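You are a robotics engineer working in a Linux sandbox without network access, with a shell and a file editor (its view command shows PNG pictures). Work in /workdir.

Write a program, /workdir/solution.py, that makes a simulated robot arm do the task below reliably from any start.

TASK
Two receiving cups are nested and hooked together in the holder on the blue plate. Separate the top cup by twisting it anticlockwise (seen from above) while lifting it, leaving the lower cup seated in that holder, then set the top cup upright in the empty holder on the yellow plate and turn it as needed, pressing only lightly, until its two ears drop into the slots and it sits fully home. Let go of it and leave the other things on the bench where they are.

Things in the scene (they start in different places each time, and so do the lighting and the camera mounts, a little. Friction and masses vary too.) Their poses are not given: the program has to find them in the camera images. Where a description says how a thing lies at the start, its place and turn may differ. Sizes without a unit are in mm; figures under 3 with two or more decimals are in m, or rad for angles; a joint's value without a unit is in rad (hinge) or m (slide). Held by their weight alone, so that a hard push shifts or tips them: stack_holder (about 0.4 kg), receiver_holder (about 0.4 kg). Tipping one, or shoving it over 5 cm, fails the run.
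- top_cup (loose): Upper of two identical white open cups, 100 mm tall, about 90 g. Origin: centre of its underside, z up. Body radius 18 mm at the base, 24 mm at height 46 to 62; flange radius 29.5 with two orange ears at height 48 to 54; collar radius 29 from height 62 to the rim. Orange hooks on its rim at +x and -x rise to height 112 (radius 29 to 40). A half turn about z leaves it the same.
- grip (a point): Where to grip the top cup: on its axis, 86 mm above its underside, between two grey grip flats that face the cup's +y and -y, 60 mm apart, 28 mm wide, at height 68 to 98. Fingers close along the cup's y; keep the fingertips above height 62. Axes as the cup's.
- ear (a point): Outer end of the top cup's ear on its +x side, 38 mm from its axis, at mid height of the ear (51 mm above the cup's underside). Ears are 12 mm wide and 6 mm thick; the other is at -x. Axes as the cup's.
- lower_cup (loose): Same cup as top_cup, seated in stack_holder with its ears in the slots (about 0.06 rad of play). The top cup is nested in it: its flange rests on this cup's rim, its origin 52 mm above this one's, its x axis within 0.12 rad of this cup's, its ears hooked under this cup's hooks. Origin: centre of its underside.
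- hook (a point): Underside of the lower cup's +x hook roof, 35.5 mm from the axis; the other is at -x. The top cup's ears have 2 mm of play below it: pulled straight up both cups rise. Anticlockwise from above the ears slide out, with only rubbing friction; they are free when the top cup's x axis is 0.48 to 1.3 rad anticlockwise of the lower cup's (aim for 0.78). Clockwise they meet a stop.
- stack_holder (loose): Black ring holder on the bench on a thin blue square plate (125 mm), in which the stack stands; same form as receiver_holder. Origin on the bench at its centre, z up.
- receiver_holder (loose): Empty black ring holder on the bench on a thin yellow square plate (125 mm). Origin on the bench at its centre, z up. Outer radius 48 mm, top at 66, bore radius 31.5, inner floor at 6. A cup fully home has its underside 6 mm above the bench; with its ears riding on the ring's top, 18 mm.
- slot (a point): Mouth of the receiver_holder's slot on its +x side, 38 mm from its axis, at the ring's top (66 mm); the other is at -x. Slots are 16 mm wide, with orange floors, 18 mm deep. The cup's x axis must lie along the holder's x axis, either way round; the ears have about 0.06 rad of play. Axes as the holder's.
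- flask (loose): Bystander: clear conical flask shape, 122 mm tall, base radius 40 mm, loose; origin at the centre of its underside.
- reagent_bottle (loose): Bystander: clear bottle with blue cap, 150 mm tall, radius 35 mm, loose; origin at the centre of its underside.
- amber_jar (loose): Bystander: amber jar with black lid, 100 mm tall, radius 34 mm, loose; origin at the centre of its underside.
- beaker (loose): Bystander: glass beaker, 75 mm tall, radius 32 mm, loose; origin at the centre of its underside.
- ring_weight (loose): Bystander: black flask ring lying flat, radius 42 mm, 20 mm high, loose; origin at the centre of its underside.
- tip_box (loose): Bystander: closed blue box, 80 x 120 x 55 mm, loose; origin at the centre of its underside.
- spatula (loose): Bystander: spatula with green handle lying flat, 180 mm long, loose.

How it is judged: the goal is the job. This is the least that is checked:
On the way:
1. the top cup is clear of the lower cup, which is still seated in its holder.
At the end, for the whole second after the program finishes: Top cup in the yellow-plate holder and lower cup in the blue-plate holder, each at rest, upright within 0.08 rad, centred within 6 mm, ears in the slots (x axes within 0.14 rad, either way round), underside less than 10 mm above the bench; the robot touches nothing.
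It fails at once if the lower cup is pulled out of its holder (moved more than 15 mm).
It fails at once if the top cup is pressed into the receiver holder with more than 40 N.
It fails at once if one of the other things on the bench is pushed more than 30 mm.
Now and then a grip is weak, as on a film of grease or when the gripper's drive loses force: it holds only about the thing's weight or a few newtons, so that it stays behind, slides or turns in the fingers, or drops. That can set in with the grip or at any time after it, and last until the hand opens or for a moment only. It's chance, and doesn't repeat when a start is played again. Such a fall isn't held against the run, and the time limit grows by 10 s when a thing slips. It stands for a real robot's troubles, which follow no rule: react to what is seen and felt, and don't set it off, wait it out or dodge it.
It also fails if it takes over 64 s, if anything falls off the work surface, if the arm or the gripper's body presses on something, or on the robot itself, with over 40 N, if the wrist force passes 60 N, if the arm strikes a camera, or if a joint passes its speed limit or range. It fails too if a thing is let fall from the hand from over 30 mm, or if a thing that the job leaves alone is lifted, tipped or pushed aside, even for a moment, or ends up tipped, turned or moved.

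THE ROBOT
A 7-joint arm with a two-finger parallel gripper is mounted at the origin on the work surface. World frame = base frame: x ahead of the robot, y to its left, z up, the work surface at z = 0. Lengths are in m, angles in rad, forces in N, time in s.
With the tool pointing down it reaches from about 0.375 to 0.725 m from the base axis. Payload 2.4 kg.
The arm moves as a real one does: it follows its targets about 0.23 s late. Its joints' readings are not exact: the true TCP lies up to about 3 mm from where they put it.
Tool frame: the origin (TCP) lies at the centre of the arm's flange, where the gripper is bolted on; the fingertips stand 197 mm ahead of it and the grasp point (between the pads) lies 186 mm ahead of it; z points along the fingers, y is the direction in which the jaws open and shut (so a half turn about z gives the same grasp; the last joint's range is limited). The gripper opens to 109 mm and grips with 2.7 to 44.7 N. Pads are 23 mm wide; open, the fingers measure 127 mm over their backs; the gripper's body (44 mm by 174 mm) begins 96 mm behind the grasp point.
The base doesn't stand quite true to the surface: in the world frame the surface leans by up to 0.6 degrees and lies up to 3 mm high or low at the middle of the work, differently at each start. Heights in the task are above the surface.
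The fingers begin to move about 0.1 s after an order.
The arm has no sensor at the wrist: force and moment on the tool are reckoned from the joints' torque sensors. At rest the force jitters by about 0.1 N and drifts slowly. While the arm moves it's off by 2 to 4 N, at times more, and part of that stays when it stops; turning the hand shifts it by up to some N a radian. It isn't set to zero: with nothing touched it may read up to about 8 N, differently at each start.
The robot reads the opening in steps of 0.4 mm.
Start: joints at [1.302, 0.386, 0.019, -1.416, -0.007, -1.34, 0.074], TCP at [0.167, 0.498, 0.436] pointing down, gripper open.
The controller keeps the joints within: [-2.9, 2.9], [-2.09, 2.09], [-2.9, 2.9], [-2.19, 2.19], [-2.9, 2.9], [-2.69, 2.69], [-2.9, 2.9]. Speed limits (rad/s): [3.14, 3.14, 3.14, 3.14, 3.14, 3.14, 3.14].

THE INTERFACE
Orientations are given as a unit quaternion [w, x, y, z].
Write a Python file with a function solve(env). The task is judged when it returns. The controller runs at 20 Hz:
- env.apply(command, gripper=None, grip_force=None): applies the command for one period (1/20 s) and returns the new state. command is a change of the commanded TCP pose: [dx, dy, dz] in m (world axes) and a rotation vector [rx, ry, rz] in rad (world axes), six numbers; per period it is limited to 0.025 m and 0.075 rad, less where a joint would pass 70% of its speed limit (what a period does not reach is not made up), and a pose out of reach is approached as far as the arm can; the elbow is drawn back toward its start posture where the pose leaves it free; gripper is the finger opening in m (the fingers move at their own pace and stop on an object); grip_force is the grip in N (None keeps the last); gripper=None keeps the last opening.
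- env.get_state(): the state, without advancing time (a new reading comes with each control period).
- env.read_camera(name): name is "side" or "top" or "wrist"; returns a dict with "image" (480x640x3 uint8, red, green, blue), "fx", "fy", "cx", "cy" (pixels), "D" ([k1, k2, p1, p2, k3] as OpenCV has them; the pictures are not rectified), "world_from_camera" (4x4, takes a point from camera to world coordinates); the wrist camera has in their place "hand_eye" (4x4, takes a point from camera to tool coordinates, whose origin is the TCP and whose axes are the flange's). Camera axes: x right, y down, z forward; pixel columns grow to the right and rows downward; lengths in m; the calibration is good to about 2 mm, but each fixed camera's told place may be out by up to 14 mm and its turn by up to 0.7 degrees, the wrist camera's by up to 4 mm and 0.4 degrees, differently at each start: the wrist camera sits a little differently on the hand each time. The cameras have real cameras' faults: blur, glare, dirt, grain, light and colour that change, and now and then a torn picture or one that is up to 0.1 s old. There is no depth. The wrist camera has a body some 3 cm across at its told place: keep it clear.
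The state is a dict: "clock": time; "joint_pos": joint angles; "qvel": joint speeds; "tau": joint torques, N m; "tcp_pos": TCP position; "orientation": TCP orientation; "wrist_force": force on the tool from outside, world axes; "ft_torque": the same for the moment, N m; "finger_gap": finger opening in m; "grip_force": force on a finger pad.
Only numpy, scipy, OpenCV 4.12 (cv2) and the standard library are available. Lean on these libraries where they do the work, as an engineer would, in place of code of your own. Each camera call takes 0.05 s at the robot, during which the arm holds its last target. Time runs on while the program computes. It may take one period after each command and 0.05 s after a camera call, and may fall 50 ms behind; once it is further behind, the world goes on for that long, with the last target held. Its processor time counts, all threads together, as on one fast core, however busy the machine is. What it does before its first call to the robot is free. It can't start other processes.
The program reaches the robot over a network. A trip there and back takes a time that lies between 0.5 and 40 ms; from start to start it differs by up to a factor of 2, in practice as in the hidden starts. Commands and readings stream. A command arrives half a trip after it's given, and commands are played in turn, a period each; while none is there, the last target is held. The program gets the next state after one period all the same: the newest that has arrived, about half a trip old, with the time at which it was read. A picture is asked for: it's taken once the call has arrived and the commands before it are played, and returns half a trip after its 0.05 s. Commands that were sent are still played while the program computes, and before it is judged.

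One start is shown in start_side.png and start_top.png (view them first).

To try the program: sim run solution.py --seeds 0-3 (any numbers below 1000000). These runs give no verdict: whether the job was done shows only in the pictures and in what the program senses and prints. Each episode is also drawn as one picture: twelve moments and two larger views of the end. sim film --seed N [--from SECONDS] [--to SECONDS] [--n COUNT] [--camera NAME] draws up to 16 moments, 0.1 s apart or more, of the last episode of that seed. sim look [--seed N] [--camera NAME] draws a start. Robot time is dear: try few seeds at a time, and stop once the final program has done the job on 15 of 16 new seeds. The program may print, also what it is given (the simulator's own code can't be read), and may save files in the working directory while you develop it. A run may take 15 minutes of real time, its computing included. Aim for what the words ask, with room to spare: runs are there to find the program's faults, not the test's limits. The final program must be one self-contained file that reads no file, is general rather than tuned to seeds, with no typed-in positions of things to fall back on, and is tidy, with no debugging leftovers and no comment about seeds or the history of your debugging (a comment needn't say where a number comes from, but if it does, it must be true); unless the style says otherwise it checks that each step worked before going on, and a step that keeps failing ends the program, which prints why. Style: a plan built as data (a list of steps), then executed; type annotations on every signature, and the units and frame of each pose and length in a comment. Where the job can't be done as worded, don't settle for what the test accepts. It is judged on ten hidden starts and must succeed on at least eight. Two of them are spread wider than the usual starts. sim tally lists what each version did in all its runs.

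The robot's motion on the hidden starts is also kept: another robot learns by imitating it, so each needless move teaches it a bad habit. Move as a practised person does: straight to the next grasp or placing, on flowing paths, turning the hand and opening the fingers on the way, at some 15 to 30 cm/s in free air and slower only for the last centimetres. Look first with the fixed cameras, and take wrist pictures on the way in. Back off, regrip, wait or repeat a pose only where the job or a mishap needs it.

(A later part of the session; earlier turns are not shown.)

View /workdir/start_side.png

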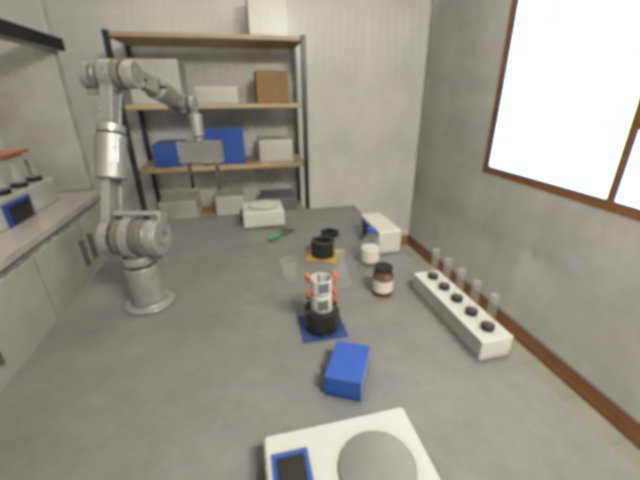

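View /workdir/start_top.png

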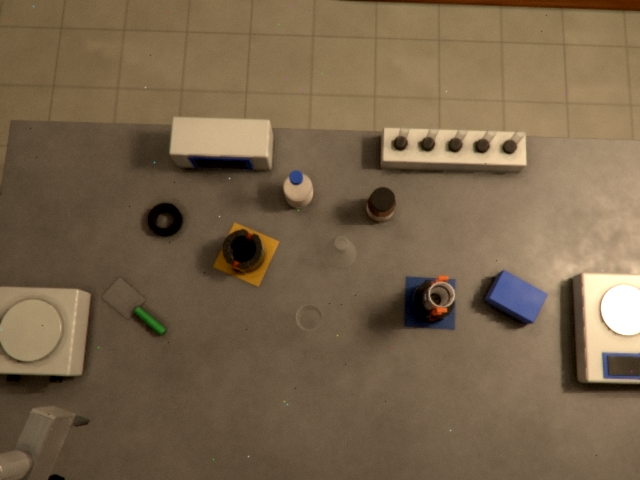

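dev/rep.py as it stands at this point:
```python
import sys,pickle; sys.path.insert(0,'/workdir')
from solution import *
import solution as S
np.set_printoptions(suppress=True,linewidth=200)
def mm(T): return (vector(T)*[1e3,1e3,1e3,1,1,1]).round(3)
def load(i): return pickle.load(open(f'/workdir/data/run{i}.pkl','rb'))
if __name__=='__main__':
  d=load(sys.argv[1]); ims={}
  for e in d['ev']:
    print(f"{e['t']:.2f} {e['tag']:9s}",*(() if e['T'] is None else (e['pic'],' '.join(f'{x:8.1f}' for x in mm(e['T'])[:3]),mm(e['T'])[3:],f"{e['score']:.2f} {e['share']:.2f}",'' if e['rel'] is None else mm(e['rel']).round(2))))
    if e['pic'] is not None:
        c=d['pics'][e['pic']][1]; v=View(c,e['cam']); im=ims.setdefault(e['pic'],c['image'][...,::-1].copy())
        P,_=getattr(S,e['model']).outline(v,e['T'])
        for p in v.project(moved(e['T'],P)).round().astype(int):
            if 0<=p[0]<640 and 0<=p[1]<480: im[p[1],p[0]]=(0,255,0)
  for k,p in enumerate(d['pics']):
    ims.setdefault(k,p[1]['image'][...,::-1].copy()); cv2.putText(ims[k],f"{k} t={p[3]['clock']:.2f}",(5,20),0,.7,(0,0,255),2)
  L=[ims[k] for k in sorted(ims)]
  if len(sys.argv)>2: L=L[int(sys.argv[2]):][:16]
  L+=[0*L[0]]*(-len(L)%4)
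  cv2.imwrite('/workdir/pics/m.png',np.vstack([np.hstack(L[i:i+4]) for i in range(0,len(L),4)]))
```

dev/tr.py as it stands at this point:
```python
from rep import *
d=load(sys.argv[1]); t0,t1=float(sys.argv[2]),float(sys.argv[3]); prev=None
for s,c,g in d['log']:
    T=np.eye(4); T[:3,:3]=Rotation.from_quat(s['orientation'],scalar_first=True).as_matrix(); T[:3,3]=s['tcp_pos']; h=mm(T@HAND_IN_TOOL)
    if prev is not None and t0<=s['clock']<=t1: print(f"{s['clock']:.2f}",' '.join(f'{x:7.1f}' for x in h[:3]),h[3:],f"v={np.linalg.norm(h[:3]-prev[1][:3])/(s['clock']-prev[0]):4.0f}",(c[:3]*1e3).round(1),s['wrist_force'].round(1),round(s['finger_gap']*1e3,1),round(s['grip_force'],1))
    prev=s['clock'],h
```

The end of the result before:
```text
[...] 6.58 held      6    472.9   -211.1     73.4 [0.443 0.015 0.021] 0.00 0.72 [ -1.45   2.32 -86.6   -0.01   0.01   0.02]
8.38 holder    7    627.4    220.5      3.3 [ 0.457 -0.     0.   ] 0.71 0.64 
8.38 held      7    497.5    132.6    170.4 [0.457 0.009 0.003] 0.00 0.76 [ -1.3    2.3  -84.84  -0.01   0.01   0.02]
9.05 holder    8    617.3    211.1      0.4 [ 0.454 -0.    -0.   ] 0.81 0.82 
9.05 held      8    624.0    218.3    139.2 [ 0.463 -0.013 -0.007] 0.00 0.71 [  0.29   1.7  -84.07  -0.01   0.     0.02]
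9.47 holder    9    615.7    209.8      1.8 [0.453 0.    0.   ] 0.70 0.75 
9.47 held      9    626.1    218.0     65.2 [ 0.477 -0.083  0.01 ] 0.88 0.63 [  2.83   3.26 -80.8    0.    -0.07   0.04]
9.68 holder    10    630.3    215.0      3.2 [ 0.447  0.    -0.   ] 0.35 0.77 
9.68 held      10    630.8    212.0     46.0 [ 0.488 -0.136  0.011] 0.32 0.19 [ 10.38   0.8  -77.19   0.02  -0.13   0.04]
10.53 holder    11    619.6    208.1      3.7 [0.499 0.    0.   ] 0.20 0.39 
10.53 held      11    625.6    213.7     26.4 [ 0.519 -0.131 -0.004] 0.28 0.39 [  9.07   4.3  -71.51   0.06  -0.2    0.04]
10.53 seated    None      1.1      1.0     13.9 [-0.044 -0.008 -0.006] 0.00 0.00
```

```bash
cd /workdir; python3 dev/rep.py 3 >/dev/null; python3 dev/tr.py 1 0 12
```

View /workdir/pics/m.png

```text
0.46   164.0   499.6   248.4 [1.253 0.001 0.004] v=   2 [ 0.1 -0.1  0. ] [-3.1 -0.9 -0.6] 109.0 0.0
0.51   164.0   499.6   248.4 [1.253 0.001 0.004] v=   1 [ 0.4 -0.9  0. ] [-3.1 -0.7 -0.3] 109.0 0.0
0.56   164.0   499.6   248.4 [1.253 0.001 0.004] v=   0 [ 1.  -2.3  0. ] [-3.2 -0.7 -0.5] 106.7 0.0
0.61   164.0   499.6   248.4 [1.252 0.001 0.004] v=   0 [ 1.9 -4.3  0. ] [-3.2 -0.3 -0.5] 100.9 0.0
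0.66   164.5   499.3   248.6 [1.25  0.    0.003] v=  12 [ 2.9 -6.6  0. ] [-3.   1.4 -0.8] 94.3 0.0
0.71   165.7   497.7   248.8 [ 1.244 -0.     0.002] v=  41 [ 4. -9.  0.] [-3.9  2.2 -1.4] 88.9 0.0
0.76   167.5   494.3   249.0 [ 1.233 -0.     0.002] v=  76 [  5.  -11.3   0. ] [-2.6  1.4 -1.6] 86.9 0.0
0.81   169.9   489.4   249.1 [ 1.217 -0.     0.001] v= 111 [  5.9 -13.3   0. ] [-2.8  1.8 -0.7] 86.5 0.0
0.86   173.2   482.6   249.3 [ 1.195 -0.     0.001] v= 151 [  6.5 -14.7   0. ] [-3.1  2.2 -1.2] 86.1 0.0
0.91   177.4   474.1   249.6 [ 1.168 -0.     0.   ] v= 189 [  6.9 -15.4   0. ] [-2.9  1.3 -0.7] 86.1 0.0
0.96   182.3   464.1   249.8 [ 1.134 -0.    -0.   ] v= 223 [  6.9 -15.6   0. ] [-3.4  2.1 -0.2] 86.1 0.0
1.01   187.8   452.5   250.0 [ 1.096 -0.001 -0.001] v= 257 [  6.9 -15.6   0. ] [-3.5  2.1 -0.6] 86.1 0.0
1.06   194.0   439.7   250.2 [ 1.054 -0.001 -0.001] v= 284 [  6.9 -15.5   0. ] [-2.4  2.  -1.5] 86.1 0.0
1.11   200.5   426.0   250.4 [ 1.009 -0.001 -0.002] v= 303 [  7.1 -15.2   0. ] [-3.9  0.2 -1.4] 86.1 0.0
1.16   207.3   411.7   250.6 [ 0.962 -0.001 -0.002] v= 317 [  7.5 -14.4   0. ] [-2.9  1.3  0. ] 86.1 0.0
1.21   214.3   397.1   250.8 [ 0.913 -0.002 -0.002] v= 324 [  8.1 -13.4   0. ] [-4.   3.2 -0.8] 86.1 0.0
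1.26   221.4   382.4   250.9 [ 0.864 -0.002 -0.002] v= 327 [  8.8 -12.    0. ] [-3.7  3.4 -1.8] 86.1 0.0
1.31   228.5   367.5   251.0 [ 0.813 -0.    -0.003] v= 330 [  9.6 -10.6   0. ] [-3.2  3.3 -0.9] 86.1 0.0
1.36   235.9   353.1   250.9 [ 0.763  0.002 -0.003] v= 324 [10.3 -9.2  0. ] [-3.1  2.6 -0.5] 86.1 0.0
1.41   244.1   340.2   250.9 [ 0.712  0.001 -0.003] v= 305 [11. -8.  0.] [-3.4  2.4 -0.3] 86.1 0.0
1.46   252.7   328.3   250.9 [ 0.66   0.001 -0.003] v= 294 [11.5 -7.   0. ] [-4.1  2.2 -0. ] 86.1 0.0
1.51   261.9   317.5   250.8 [ 0.609  0.001 -0.002] v= 284 [11.8 -6.5  0. ] [-3.4  3.2 -2.1] 86.1 0.0
1.56   271.6   307.9   250.8 [ 0.557  0.001 -0.002] v= 274 [11.9 -6.3  0. ] [-4.8  2.1 -1. ] 86.1 0.0
1.61   281.3   298.4   250.8 [ 0.505  0.001 -0.001] v= 272 [12.1 -6.   0. ] [-3.3  1.6 -1.3] 86.1 0.0
1.66   291.7   290.0   250.5 [ 0.453  0.002 -0.001] v= 267 [12.5 -5.2  0. ] [-2.3  1.7 -0.9] 86.1 0.0
1.71   302.6   282.6   250.5 [ 0.401  0.002 -0.001] v= 263 [13.1 -4.1  0. ] [-4.6  2.8 -1. ] 86.1 0.0
1.76   314.0   276.0   250.6 [ 0.35   0.002 -0.001] v= 263 [13.8 -2.8  0. ] [-5.3  1.2 -0.9] 86.1 0.0
1.81   325.8   270.1   250.7 [ 0.298  0.002 -0.001] v= 264 [14.6 -1.4  0. ] [-5.4  3.2 -0.9] 86.1 0.0
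1.86   338.1   265.0   250.8 [ 0.246  0.002 -0.001] v= 266 [15.3 -0.   0. ] [-4.   2.6 -0.5] 86.1 0.0
1.91   350.9   260.9   250.9 [ 0.194  0.002 -0.001] v= 270 [16.   1.2  0. ] [-4.7  3.9 -0.8] 86.1 0.0
1.96   364.4   258.0   251.1 [ 0.143  0.002 -0.001] v= 276 [16.5  2.1  0. ] [-4.3  2.9 -0.6] 86.1 0.0
2.01   378.6   256.3   251.4 [ 0.091  0.002 -0.002] v= 285 [16.8  2.7  0. ] [-3.6  1.9 -1. ] 86.1 0.0
2.06   393.4   255.6   251.6 [ 0.04   0.002 -0.002] v= 297 [16.9  2.8  0. ] [-3.8  2.7 -0.3] 86.1 0.0
2.11   408.8   256.0   251.9 [-0.011  0.002 -0.002] v= 308 [23.7  4.   0. ] [-4.3  2.8 -1.8] 86.1 0.0
2.23   448.7   259.2   252.3 [-0.133 -0.004 -0.   ] v= 343 [23.7  4.   0. ] [-0.7  5.9 -2.2] 86.1 0.0
2.27   462.8   258.7   252.3 [-0.179 -0.002 -0.002] v= 282 [22.9  3.8 -0.1] [-4.8  5.2 -1.3] 86.1 0.0
2.33   477.1   259.2   252.7 [-0.225  0.    -0.005] v= 286 [13.4  2.1 -0.8] [-3.2  2.2  0.5] 86.1 0.0
2.38   493.5   262.3   253.0 [-0.274 -0.001 -0.004] v= 334 [11.9  1.6 -1.5] [-3.1  3.5  0.7] 86.1 0.0
2.42   510.0   265.7   252.8 [-0.325 -0.002 -0.003] v= 336 [10.2  1.1 -2.4] [-2.1  4.   0.3] 86.1 0.0
2.48   525.8   268.8   252.1 [-0.367 -0.004 -0.002] v= 323 [ 8.3  0.6 -3.4] [-1.9  6.3 -0.3] 86.1 0.0
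2.52   539.6   270.8   250.9 [-0.406 -0.004 -0.002] v= 279 [ 6.1  0.3 -4. ] [-2.   4.8 -0.4] 86.1 0.0
2.58   552.0   272.1   249.0 [-0.44  -0.004 -0.002] v= 253 [ 3.8  0.  -5. ] [-2.2  5.6  0.2] 86.1 0.0
2.62   562.9   272.5   246.4 [-0.468 -0.004 -0.002] v= 224 [ 1.9 -0.1 -5.9] [-2.7  4.7 -1. ] 86.1 0.0
2.67   572.0   272.2   243.1 [-0.491 -0.004 -0.002] v= 194 [ 0.7 -0.  -6.6] [-1.4  4.  -0.6] 86.1 0.0
2.73   578.8   272.6   239.0 [-0.507 -0.003 -0.002] v= 157 [ 0.1 -0.  -6.9] [-3.4  5.5  0.8] 86.1 0.0
2.77   583.5   272.8   234.2 [-0.517 -0.002 -0.003] v= 134 [ 0.  0. -7.] [-2.2  4.3  0.4] 86.1 0.0
2.83   587.1   273.3   228.7 [-0.524 -0.002 -0.003] v= 132 [  0.    0.6 -11.1] [-0.7  4.7  1.9] 86.1 0.0
2.94   592.5   275.7   214.8 [-0.53  -0.003 -0.   ] v= 130 [  0.    0.6 -12.1] [-1.   5.2 -1.3] 86.1 0.0
2.99   593.3   276.4   208.6 [-0.531 -0.003 -0.001] v= 126 [-0.2  0.4 -6.9] [-0.7  3.3  0.1] 86.1 0.0
3.04   593.8   277.0   202.0 [-0.531 -0.003 -0.001] v= 132 [-1.   0.6 -6.6] [-2.3  3.5  0.7] 86.1 0.0
3.09   594.0   277.6   195.0 [-0.53  -0.002 -0.001] v= 140 [-2.1  0.9 -6. ] [-1.9  3.7  1. ] 86.1 0.0
3.14   593.9   278.1   188.1 [-0.525 -0.002 -0.002] v= 139 [-2.1  0.8 -5.2] [-1.5  5.2  1.5] 86.1 0.0
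3.19   593.3   278.6   181.4 [-0.512 -0.002 -0.002] v= 136 [-1.2  0.5 -6.8] [0.2 3.7 0. ] 86.1 0.0
3.31   590.8   280.0   167.0 [-0.469 -0.001 -0.002] v= 126 [-0.   0.1 -4.5] [0.1 4.6 1.9] 86.1 0.0
3.36   589.7   280.5   162.2 [-0.451 -0.001 -0.003] v=  98 [-0.  -0.  -1.3] [-0.4  3.9  0.1] 86.1 0.0
3.41   588.6   281.0   158.1 [-0.439 -0.001 -0.003] v=  85 [-0.2 -0.1 -0.5] [0.8 3.5 0.9] 86.1 0.0
3.46   587.6   281.6   154.6 [-0.429 -0.    -0.004] v=  75 [-0.3 -0.2 -0. ] [0.3 4.5 0.5] 86.1 0.0
3.51   586.8   282.3   151.8 [-0.422 -0.    -0.004] v=  60 [-0.3 -0.2  0.1] [-0.3  4.3  0.6] 86.1 0.0
3.56   586.2   283.1   149.5 [-0.417 -0.    -0.005] v=  49 [-0.2 -0.2  0.1] [-0.4  4.2  0.5] 86.1 0.0
3.61   585.8   283.4   147.6 [-0.413  0.001 -0.005] v=  41 [-0.1 -0.2  0. ] [-0.   4.8  0.6] 86.1 0.0
3.66   585.9   282.6   146.0 [-0.411  0.    -0.006] v=  36 [-0.  -0.2  0. ] [0.1 6.1 0.1] 83.4 0.0
3.71   585.9   281.8   144.7 [-0.41   0.001 -0.007] v=  31 [-0.1 -0.2  0. ] [-1.7  4.7  0.4] 78.0 0.0
3.76   585.9   281.2   143.8 [-0.409  0.001 -0.007] v=  20 [-0.1 -0.1  0. ] [-2.   5.9  0.3] 71.4 0.0
3.81   586.0   280.8   143.7 [-0.409  0.001 -0.007] v=  10 [-0.1 -0.1  0.2] [-2.   5.5  0.6] 64.0 0.0
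3.86   585.9   280.3   143.9 [-0.409  0.001 -0.006] v=  10 [-0.1 -0.   0.2] [-1.8  6.  -0.7] 60.1 14.0
3.91   585.9   280.0   144.0 [-0.409  0.001 -0.006] v=   7 [0. 0. 0.] [-1.3  6.4 -1.6] 60.1 14.0
3.96   585.8   279.8   144.3 [-0.409  0.    -0.006] v=   7 [0. 0. 0.] [-1.8  6.1 -0.9] 60.1 14.0
4.01   585.8   279.6   144.7 [-0.409  0.    -0.005] v=   7 [0. 0. 0.] [-1.5  5.5 -1.3] 60.1 14.0
4.06   585.8   279.6   145.0 [-0.408 -0.    -0.005] v=   6 [0. 0. 0.] [-1.3  6.  -1.3] 60.1 14.0
4.11   585.8   279.6   145.2 [-0.407 -0.    -0.004] v=   5 [0. 0. 0.] [-1.7  5.1 -0.9] 60.1 14.0
4.16   585.8   279.6   145.4 [-0.405 -0.001 -0.004] v=   4 [0. 0. 0.] [-1.9  4.9 -0.9] 60.1 14.0
4.21   585.8   279.6   145.6 [-0.401 -0.001 -0.004] v=   3 [0. 0. 0.] [-0.9  4.5 -1. ] 60.1 14.0
4.26   585.8   279.7   145.7 [-0.389 -0.001 -0.004] v=   2 [0.  0.  0.1] [-0.9  4.1 -1.6] 60.1 14.0
4.31   585.8   279.7   145.7 [-0.372 -0.001 -0.004] v=   2 [0.  0.  0.1] [-1.2  3.1 -0.9] 60.1 14.0
4.36   585.7   279.6   145.8 [-0.348 -0.001 -0.004] v=   2 [0.  0.  0.1] [-1.3  3.9 -1.5] 60.1 14.0
4.41   585.7   279.6   145.8 [-0.318 -0.    -0.004] v=   2 [0.  0.  0.1] [-2.5  5.2 -1.8] 60.1 14.0
4.46   585.7   279.6   145.8 [-0.281 -0.    -0.004] v=   0 [0.  0.  0.1] [-2.   4.9 -2. ] 60.1 14.0
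4.51   585.7   279.6   145.8 [-0.239 -0.    -0.004] v=   0 [0.  0.  0.1] [-1.2  4.4 -2.9] 60.1 14.0
4.56   585.7   279.6   145.8 [-0.192  0.    -0.004] v=   1 [0.  0.  0.1] [-2.3  5.2 -2.3] 60.1 14.0
4.61   585.6   279.5   145.8 [-0.142  0.    -0.004] v=   2 [0.  0.  0.1] [-1.8  4.4 -1.9] 60.1 14.0
4.66   585.6   279.5   145.8 [-0.09   0.001 -0.004] v=   1 [0.  0.  0.1] [-1.9  4.  -2.6] 60.1 14.0
4.71   585.6   279.4   145.9 [-0.037  0.001 -0.004] v=   3 [0.  0.  0.1] [-1.7  4.5 -1.9] 60.1 14.0
4.76   585.5   279.2   146.1 [ 0.015  0.001 -0.005] v=   5 [0. 0. 0.] [-2.   3.1 -1.2] 60.1 14.0
4.81   585.8   279.3   146.3 [ 0.067  0.001 -0.004] v=   7 [0. 0. 0.] [-2.1  2.8 -1.6] 60.1 14.0
4.86   586.0   279.4   146.5 [ 0.114  0.    -0.004] v=   5 [0. 0. 0.] [-2.1  3.3 -1.6] 60.1 14.0
4.97   586.1   279.4   146.7 [ 0.193 -0.    -0.004] v=   2 [0. 0. 0.] [-3.3  3.2 -2. ] 60.1 14.0
5.02   586.1   279.4   146.7 [ 0.218 -0.    -0.004] v=   2 [0.  0.  0.1] [-2.2  4.2 -2.9] 60.1 14.0
5.07   586.1   279.4   146.8 [ 0.237 -0.    -0.004] v=   1 [0.  0.  0.7] [-3.   3.5 -2.3] 60.1 14.0
5.12   586.2   279.4   146.8 [ 0.251 -0.    -0.004] v=   2 [0.  0.  1.8] [-3.6  3.6 -3.1] 60.1 14.0
5.17   586.3   279.5   147.1 [ 0.26  -0.001 -0.004] v=   5 [0.  0.  3.4] [-2.6  4.  -3.3] 60.1 14.0
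5.22   586.4   279.6   147.5 [ 0.267 -0.001 -0.003] v=   9 [0.  0.  5.2] [-2.2  3.3 -2.2] 60.1 14.0
5.27   586.2   279.7   148.2 [ 0.272 -0.001 -0.003] v=  15 [0. 0. 7.] [-1.7  2.5 -1.2] 60.1 14.0
5.32   585.2   279.2   150.1 [ 0.275  0.002 -0.004] v=  44 [0.  0.  8.7] [-2.2  2.6 -3.2] 60.1 14.0
5.37   584.3   278.8   153.7 [ 0.277  0.005 -0.005] v=  75 [ 0.   0.  10.1] [-3.4  3.1 -3.3] 60.1 14.0
5.42   584.9   279.1   158.9 [ 0.278  0.003 -0.005] v= 105 [ 0.   0.  17.7] [-2.8  3.8 -3.2] 60.1 14.0
5.53   586.5   280.0   177.2 [ 0.28  -0.001 -0.004] v= 158 [ 0.   0.  18.9] [-2.7  2.8 -2.7] 60.1 14.0
5.58   586.9   280.3   185.4 [ 0.28  -0.003 -0.003] v= 164 [-0.1 -0.1  9.7] [-1.6  3.  -4.1] 60.1 14.0
5.63   586.6   280.2   194.2 [ 0.28  -0.001 -0.004] v= 177 [-0.7 -0.7  8.2] [-1.8  3.  -3.8] 60.1 14.0
5.68   586.4   280.1   203.9 [ 0.28  -0.001 -0.004] v= 195 [-1.8 -1.8  6.4] [-2.4  3.7 -2.9] 60.1 14.0
5.73   586.5   280.0   213.6 [ 0.28  -0.002 -0.004] v= 193 [-3.3 -3.3  4.6] [-3.1  2.8 -2.5] 60.1 14.0
5.78   586.4   279.7   222.5 [ 0.28  -0.004 -0.003] v= 178 [-5.1 -5.1  2.8] [-1.7  4.1 -3.1] 60.1 14.0
5.83   585.0   278.3   230.2 [ 0.278 -0.004 -0.003] v= 160 [-6.9 -7.   1.4] [-1.5  3.  -2. ] 60.1 14.0
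5.88   582.6   276.0   236.8 [ 0.275 -0.004 -0.004] v= 147 [-8.7 -8.8  0.4] [-3.5  3.  -2.4] 60.1 14.0
5.93   579.7   273.3   242.7 [ 0.27  -0.006 -0.002] v= 141 [-10.2 -10.3   0. ] [-2.4  4.3 -1.7] 60.1 14.0
5.98   574.5   268.4   246.9 [ 0.263 -0.005 -0.003] v= 167 [-11.3 -11.4  -0. ] [-1.3  4.4 -2.2] 60.1 14.0
6.03   568.3   261.9   249.8 [ 0.253 -0.005 -0.003] v= 189 [-11.9 -12.   -0. ] [-0.6  5.4 -3. ] 60.1 14.0
6.08   560.7   254.0   251.9 [ 0.242 -0.005 -0.004] v= 222 [-12.  -12.1  -0. ] [-1.3  4.3 -1.7] 60.1 14.0
6.13   552.0   245.0   253.4 [ 0.228 -0.005 -0.004] v= 253 [-12.  -12.1  -0. ] [-2.   4.6 -2.1] 60.1 14.0
6.18   542.4   234.9   254.6 [ 0.213 -0.005 -0.005] v= 280 [-12.  -12.1  -0. ] [-1.4  3.1 -0.7] 60.1 14.0
6.23   532.1   224.1   255.5 [ 0.197 -0.005 -0.006] v= 300 [-12.  -12.1  -0. ] [-1.5  4.  -0.3] 60.1 14.0
6.28   521.2   212.7   256.1 [ 0.18  -0.005 -0.006] v= 314 [-11.9 -12.1  -0. ] [-2.6  4.2 -1.6] 60.1 14.0
6.33   510.0   201.0   256.6 [ 0.163 -0.005 -0.007] v= 324 [-11.8 -12.1  -0. ] [-1.7  3.2 -1. ] 60.1 14.0
6.38   498.5   189.1   256.9 [ 0.145 -0.005 -0.007] v= 331 [-11.2 -12.2  -0. ] [-2.3  3.4 -1.2] 60.1 14.0
6.43   486.9   177.0   257.1 [ 0.126 -0.005 -0.007] v= 335 [-10.2 -12.3  -0. ] [-2.7  3.8 -2.8] 60.1 14.0
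6.48   475.3   164.7   257.3 [ 0.108 -0.005 -0.008] v= 338 [ -8.9 -12.5  -0. ] [-1.2  3.8 -1.9] 60.1 14.0
6.53   463.6   152.3   257.4 [ 0.09  -0.004 -0.008] v= 342 [ -7.4 -12.7  -0. ] [-1.9  4.7 -2.2] 60.1 14.0
6.58   452.1   139.6   257.4 [ 0.071 -0.001 -0.009] v= 342 [ -5.8 -12.9  -0. ] [-3.4  4.  -1.3] 60.1 14.0
6.63   442.5   127.1   257.4 [ 0.052 -0.002 -0.009] v= 315 [ -4.3 -13.   -0. ] [-1.9  3.6 -1.3] 60.1 14.0
6.68   433.7   114.5   257.4 [ 0.033 -0.002 -0.009] v= 308 [ -3.1 -13.2  -0. ] [-2.   4.2 -1. ] 60.1 14.0
6.73   426.1   101.7   257.3 [ 0.014 -0.002 -0.009] v= 297 [ -2.2 -13.3  -0. ] [-1.8  5.1  0.4] 60.1 14.0
6.78   419.7    88.9   257.1 [-0.004 -0.002 -0.009] v= 287 [ -1.8 -13.3  -0. ] [-2.1  4.5 -0.5] 60.1 14.0
6.83   414.6    75.9   257.0 [-0.023 -0.002 -0.009] v= 279 [ -1.6 -13.4  -0. ] [-2.   5.1 -0.9] 60.1 14.0
6.88   410.4    62.8   256.8 [-0.041 -0.002 -0.009] v= 274 [ -1.1 -13.4  -0. ] [-1.1  4.6 -1.8] 60.1 14.0
6.93   406.9    49.7   256.6 [-0.06  -0.001 -0.009] v= 271 [ -0.1 -13.5  -0. ] [-1.4  4.5 -0.7] 60.1 14.0
6.98   404.2    36.5   256.5 [-0.079 -0.001 -0.009] v= 269 [  1.3 -13.7  -0. ] [-1.   4.9 -1.7] 60.1 14.0
7.03   402.3    23.3   256.4 [-0.097 -0.001 -0.009] v= 268 [  2.8 -13.9  -0. ] [-2.4  4.5 -1.7] 60.1 14.0
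7.08   401.2    10.0   256.3 [-0.116 -0.001 -0.009] v= 267 [  4.4 -14.1  -0. ] [-1.7  4.4 -1.5] 60.1 14.0
7.13   401.0    -3.4   256.4 [-0.134 -0.002 -0.009] v= 267 [  5.9 -14.3  -0. ] [-1.3  4.8 -1.3] 60.1 14.0
7.18   400.9   -17.0   256.2 [-0.153  0.    -0.009] v= 272 [  7.1 -14.4  -0. ] [-1.7  5.4 -2. ] 60.1 14.0
7.23   403.2   -30.5   256.2 [-0.172 -0.    -0.009] v= 275 [  7.9 -14.5  -0. ] [-2.8  6.2 -1.4] 60.1 14.0
7.28   406.9   -44.1   256.3 [-0.191 -0.    -0.009] v= 282 [  8.3 -14.6  -0. ] [-1.6  6.2 -1.9] 60.1 14.0
7.33   411.8   -57.9   256.4 [-0.209 -0.    -0.009] v= 292 [  8.4 -14.6  -0. ] [-2.3  5.5 -1.9] 60.1 14.0
7.38   417.8   -71.8   256.6 [-0.228 -0.    -0.009] v= 303 [  8.4 -14.6  -0. ] [-2.7  6.1 -2.4] 60.1 14.0
7.43   424.5   -85.8   256.8 [-0.246 -0.    -0.009] v= 311 [  8.4 -14.6  -0. ] [-2.   5.1 -1.7] 60.1 14.0
7.48   431.8  -100.0   256.9 [-0.265 -0.    -0.01 ] v= 319 [  8.4 -14.6  -0. ] [-4.5  6.2 -1.6] 60.1 14.0
7.53   439.4  -114.3   257.1 [-0.284 -0.    -0.01 ] v= 324 [  8.4 -14.6  -0. ] [-1.4  5.2 -1.7] 60.1 14.0
7.58   447.3  -128.7   257.2 [-0.302  0.    -0.011] v= 328 [ 12.  -20.8  -0. ] [-2.7  5.7 -2.5] 60.1 14.0
7.70   467.3  -164.8   257.5 [-0.349 -0.005 -0.012] v= 354 [ 12.  -20.8  -0. ] [ 0.3  5.5 -2.3] 60.1 14.0
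7.75   472.8  -179.7   257.6 [-0.37  -0.003 -0.014] v= 318 [  6.  -10.5  -0.1] [-1.6  5.5 -2.1] 60.1 14.0
7.80   478.6  -191.8   257.7 [-0.388  0.001 -0.013] v= 267 [ 4.  -7.3 -1. ] [-2.   5.7 -1.8] 60.1 14.0
7.85   486.4  -204.3   257.6 [-0.404 -0.002 -0.014] v= 295 [ 2.9 -5.7 -2.1] [-1.9  5.7 -1.1] 60.1 14.0
7.90   493.2  -216.4   257.3 [-0.418 -0.004 -0.015] v= 277 [ 1.8 -4.3 -3.6] [-2.6  5.4 -0.8] 60.1 14.0
7.95   498.1  -226.5   256.4 [-0.431 -0.003 -0.015] v= 225 [ 1.  -3.1 -4.9] [-1.3  6.1 -1. ] 60.1 14.0
8.00   502.2  -235.1   254.8 [-0.441 -0.003 -0.015] v= 193 [ 0.4 -1.9 -6.7] [-0.8  6.6 -1.6] 60.1 14.0
8.05   505.2  -242.1   252.3 [-0.449 -0.001 -0.015] v= 161 [ 0.2 -1.1 -8.5] [-1.6  4.9 -0.9] 60.1 14.0
8.10   507.3  -247.3   248.5 [-0.455  0.001 -0.015] v= 136 [ 0.1 -0.5 -9.9] [-2.3  4.3 -0.6] 60.1 14.0
8.15   509.2  -251.1   243.1 [-0.458  0.003 -0.015] v= 136 [  0.   -0.1 -11. ] [-0.8  5.4 -0.2] 60.1 14.0
8.20   511.4  -253.8   237.1 [-0.46   0.003 -0.014] v= 140 [  0.    0.  -11.6] [-0.6  6.2  0. ] 60.1 14.0
8.25   513.3  -255.9   229.4 [-0.461  0.003 -0.014] v= 163 [  0.    0.  -18.7] [-1.3  4.7  1.8] 60.1 14.0
8.36   514.6  -258.1   207.9 [-0.463  0.005 -0.014] v= 200 [  0.    0.  -18.1] [-0.5  4.  -1.6] 60.1 14.0
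8.41   514.8  -258.6   198.2 [-0.464  0.006 -0.014] v= 195 [ -0.3   0.2 -10.9] [-1.   5.2 -0.5] 60.1 14.0
8.46   515.2  -259.3   188.0 [-0.464  0.005 -0.014] v= 205 [-0.8  1.3 -9.7] [-2.   4.3 -0.3] 60.1 14.0
8.51   515.2  -259.5   177.1 [-0.464  0.006 -0.015] v= 216 [-1.1  2.  -8.2] [ 0.2  4.5 -0.8] 60.1 14.0
8.56   514.9  -259.3   166.4 [-0.463  0.007 -0.015] v= 215 [-0.8  1.4 -6.4] [-1.1  3.  -0.5] 60.1 14.0
8.61   514.4  -258.6   156.2 [-0.461  0.008 -0.015] v= 205 [-0.4  0.2 -4.6] [-0.7  3.7 -1.2] 60.1 14.0
8.66   513.7  -257.5   146.9 [-0.46   0.009 -0.014] v= 187 [-0.2  0.  -4. ] [-0.6  3.3 -0.7] 60.1 14.0
8.78   512.3  -255.2   130.2 [-0.457  0.011 -0.013] v= 146 [-0.2  0.  -1. ] [-1.3  4.2 -0.4] 60.1 14.0
8.82   511.7  -254.7   125.4 [-0.455  0.011 -0.013] v=  97 [-0.3 -0.  -0. ] [-1.9  2.1 -1.3] 60.1 14.0
8.88   511.1  -254.3   121.7 [-0.454  0.012 -0.013] v=  74 [-0.4 -0.   0. ] [-0.5  4.3  0.6] 60.1 14.0
8.93   510.7  -254.0   119.0 [-0.453  0.012 -0.013] v=  55 [-0.5 -0.   0. ] [-2.   3.1  0.4] 60.1 14.0
9.03   509.7  -253.6   115.7 [-0.451  0.013 -0.013] v=  32 [-0.2  0.1  0. ] [-0.8  3.9 -0.8] 60.1 14.0
9.08   509.3  -253.5   114.8 [-0.451  0.014 -0.013] v=  20 [ 0.   0.1 -0. ] [-0.8  3.6 -0.1] 60.1 14.0
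9.13   509.0  -253.3   114.0 [-0.45   0.014 -0.013] v=  17 [ 0.1  0.  -0.1] [-0.5  4.7  0.3] 60.1 14.0
9.18   508.7  -253.1   113.4 [-0.45   0.015 -0.013] v=  14 [ 0.2 -0.  -0.4] [-1.3  4.8  0.8] 60.1 14.0
9.23   508.5  -253.0   112.8 [-0.45   0.016 -0.013] v=  12 [ 0.1  0.  -0.7] [-0.5  4.8  1.3] 60.1 14.0
9.28   508.4  -252.9   112.3 [-0.45   0.016 -0.014] v=  10 [ 0.1  0.  -1. ] [-1.4  3.7 -0.3] 60.1 14.0
9.33   508.4  -252.9   111.8 [-0.45   0.016 -0.014] v=  10 [ 0.1  0.1 -1.3] [-1.3  4.   0.5] 60.1 14.0
9.38   508.4  -252.9   111.3 [-0.45   0.016 -0.014] v=  10 [ 0.1  0.  -1.6] [-1.5  4.   0.4] 60.1 14.0
9.43   508.5  -252.8   110.7 [-0.45   0.016 -0.014] v=  12 [ 0.1  0.  -2. ] [-1.9  4.4  0.7] 60.1 14.0
9.48   508.6  -252.8   110.1 [-0.45   0.015 -0.014] v=  13 [ 0.1  0.  -2.1] [-0.9  4.1  1.4] 60.1 14.0
9.53   508.7  -252.8   109.3 [-0.45   0.015 -0.014] v=  15 [ 0.1 -0.  -2.1] [-1.4  4.2  1.1] 60.1 14.0
9.58   508.9  -252.9   108.3 [-0.45   0.014 -0.014] v=  20 [ 0.1 -0.  -2. ] [-0.9  2.9  0.5] 60.1 14.0
9.63   509.0  -252.9   106.8 [-0.45   0.013 -0.014] v=  31 [ 0.  -0.  -1.8] [0.1 3.3 0.3] 60.1 14.0
9.68   509.0  -252.8   105.0 [-0.45   0.014 -0.014] v=  37 [ 0.  -0.  -1.4] [-0.1  4.1  0.1] 60.1 14.0
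9.73   509.0  -252.8   103.0 [-0.45   0.014 -0.014] v=  39 [ 0.  -0.  -1.1] [-1.4  3.5 -1.7] 60.1 14.0
9.78   509.0  -252.8   101.2 [-0.45   0.014 -0.014] v=  37 [ 0.  -0.  -0.7] [-0.6  3.8 -1.1] 60.1 14.0
9.83   509.0  -252.8    99.5 [-0.45   0.015 -0.014] v=  34 [ 0.  -0.  -0.4] [ 0.2  3.7 -0.7] 60.1 14.0
9.88   509.0  -252.8    98.0 [-0.45   0.015 -0.014] v=  29 [ 0.  -0.  -0.1] [-1.1  3.6  0.6] 60.1 14.0
9.93   509.1  -252.7    96.8 [-0.45   0.015 -0.014] v=  23 [ 0. -0. -0.] [-1.4  4.7  0.4] 60.1 14.0
9.98   509.1  -252.8    96.0 [-0.45   0.015 -0.014] v=  18 [ 0. -0.  0.] [ 0.1  4.2 -0.3] 60.1 14.0
10.03   509.1  -252.8    95.3 [-0.45   0.015 -0.014] v=  13 [ 0. -0.  0.] [-1.5  4.8 -0.7] 60.1 14.0
10.08   509.2  -252.8    94.9 [-0.45   0.015 -0.015] v=   9 [ 0. -0.  0.] [-1.4  5.3 -0.6] 60.1 14.0
10.20   509.2  -252.8    94.3 [-0.45   0.015 -0.015] v=   5 [0. 0. 0.] [-1.5  5.5  0. ] 60.1 14.0
10.25   509.2  -252.8    94.1 [-0.45   0.015 -0.015] v=   4 [0. 0. 0.] [-1.7  4.9 -0.2] 60.1 14.0
10.30   509.2  -252.8    93.9 [-0.45   0.015 -0.015] v=   4 [0. 0. 0.] [-2.   4.8  0.2] 60.1 14.0
10.35   509.2  -252.9    93.8 [-0.45   0.016 -0.015] v=   2 [0.  0.  0.1] [-2.   4.8  0.9] 62.5 0.0
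10.40   509.3  -252.9    93.6 [-0.45   0.016 -0.015] v=   3 [0.  0.  0.8] [-2.3  4.4  1.1] 67.9 0.0
10.45   509.2  -252.9    93.4 [-0.45   0.016 -0.015] v=   4 [0. 0. 2.] [-2.6  4.3  1.1] 74.9 0.0
10.50   509.3  -252.9    93.3 [-0.45   0.016 -0.015] v=   3 [0.  0.  3.5] [-2.4  4.3  1.8] 81.5 0.0
10.55   509.0  -252.8    93.3 [-0.45   0.018 -0.015] v=   6 [0.  0.  5.2] [-1.8  4.5  0.8] 84.2 0.0
10.60   508.3  -252.4    94.1 [-0.45   0.02  -0.015] v=  22 [0.  0.  6.8] [-1.5  5.   0.1] 85.4 0.0
10.65   507.3  -252.0    96.1 [-0.45   0.022 -0.015] v=  45 [0. 0. 8.] [-0.8  3.8 -2. ] 85.7 0.0
10.70   507.2  -252.0    99.8 [-0.45   0.022 -0.015] v=  75 [0.  0.  8.6] [-1.1  4.1 -2.9] 85.7 0.0
10.75   507.9  -252.3   105.1 [-0.45   0.02  -0.015] v= 106 [0.  0.  8.6] [-2.6  4.3 -2.9] 86.1 0.0
10.80   508.4  -252.4   111.5 [-0.45   0.019 -0.015] v= 128 [0. 0. 8.] [-0.3  3.9 -1.4] 86.1 0.0
10.85   508.8  -252.6   118.6 [-0.45   0.018 -0.015] v= 143 [0.  0.  6.8] [-1.7  4.7 -1.5] 86.1 0.0
10.90   509.0  -252.7   126.0 [-0.45   0.017 -0.015] v= 148 [0.  0.  5.2] [-2.3  5.5 -1.3] 86.1 0.0
10.95   509.2  -252.8   133.3 [-0.45   0.016 -0.015] v= 146 [0.  0.  3.5] [-0.1  4.6 -1.6] 86.1 0.0
11.00   509.3  -252.8   140.1 [-0.45   0.016 -0.015] v= 137 [0. 0. 2.] [-1.7  3.9 -1.5] 86.1 0.0
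11.05   509.3  -252.9   146.2 [-0.45   0.015 -0.015] v= 122 [0.  0.  0.8] [-0.7  4.2 -1.1] 86.1 0.0
11.10   509.4  -252.9   151.3 [-0.45   0.015 -0.015] v= 101 [0.  0.  0.1] [-1.7  5.1 -1.6] 86.1 0.0
11.15   509.4  -252.9   155.2 [-0.45   0.015 -0.014] v=  78 [0. 0. 0.] [-1.3  4.4 -1. ] 86.1 0.0
11.27   509.3  -252.8   160.4 [-0.45   0.015 -0.014] v=  45 [0. 0. 0.] [-1.6  5.1 -1.5] 86.1 0.0
```

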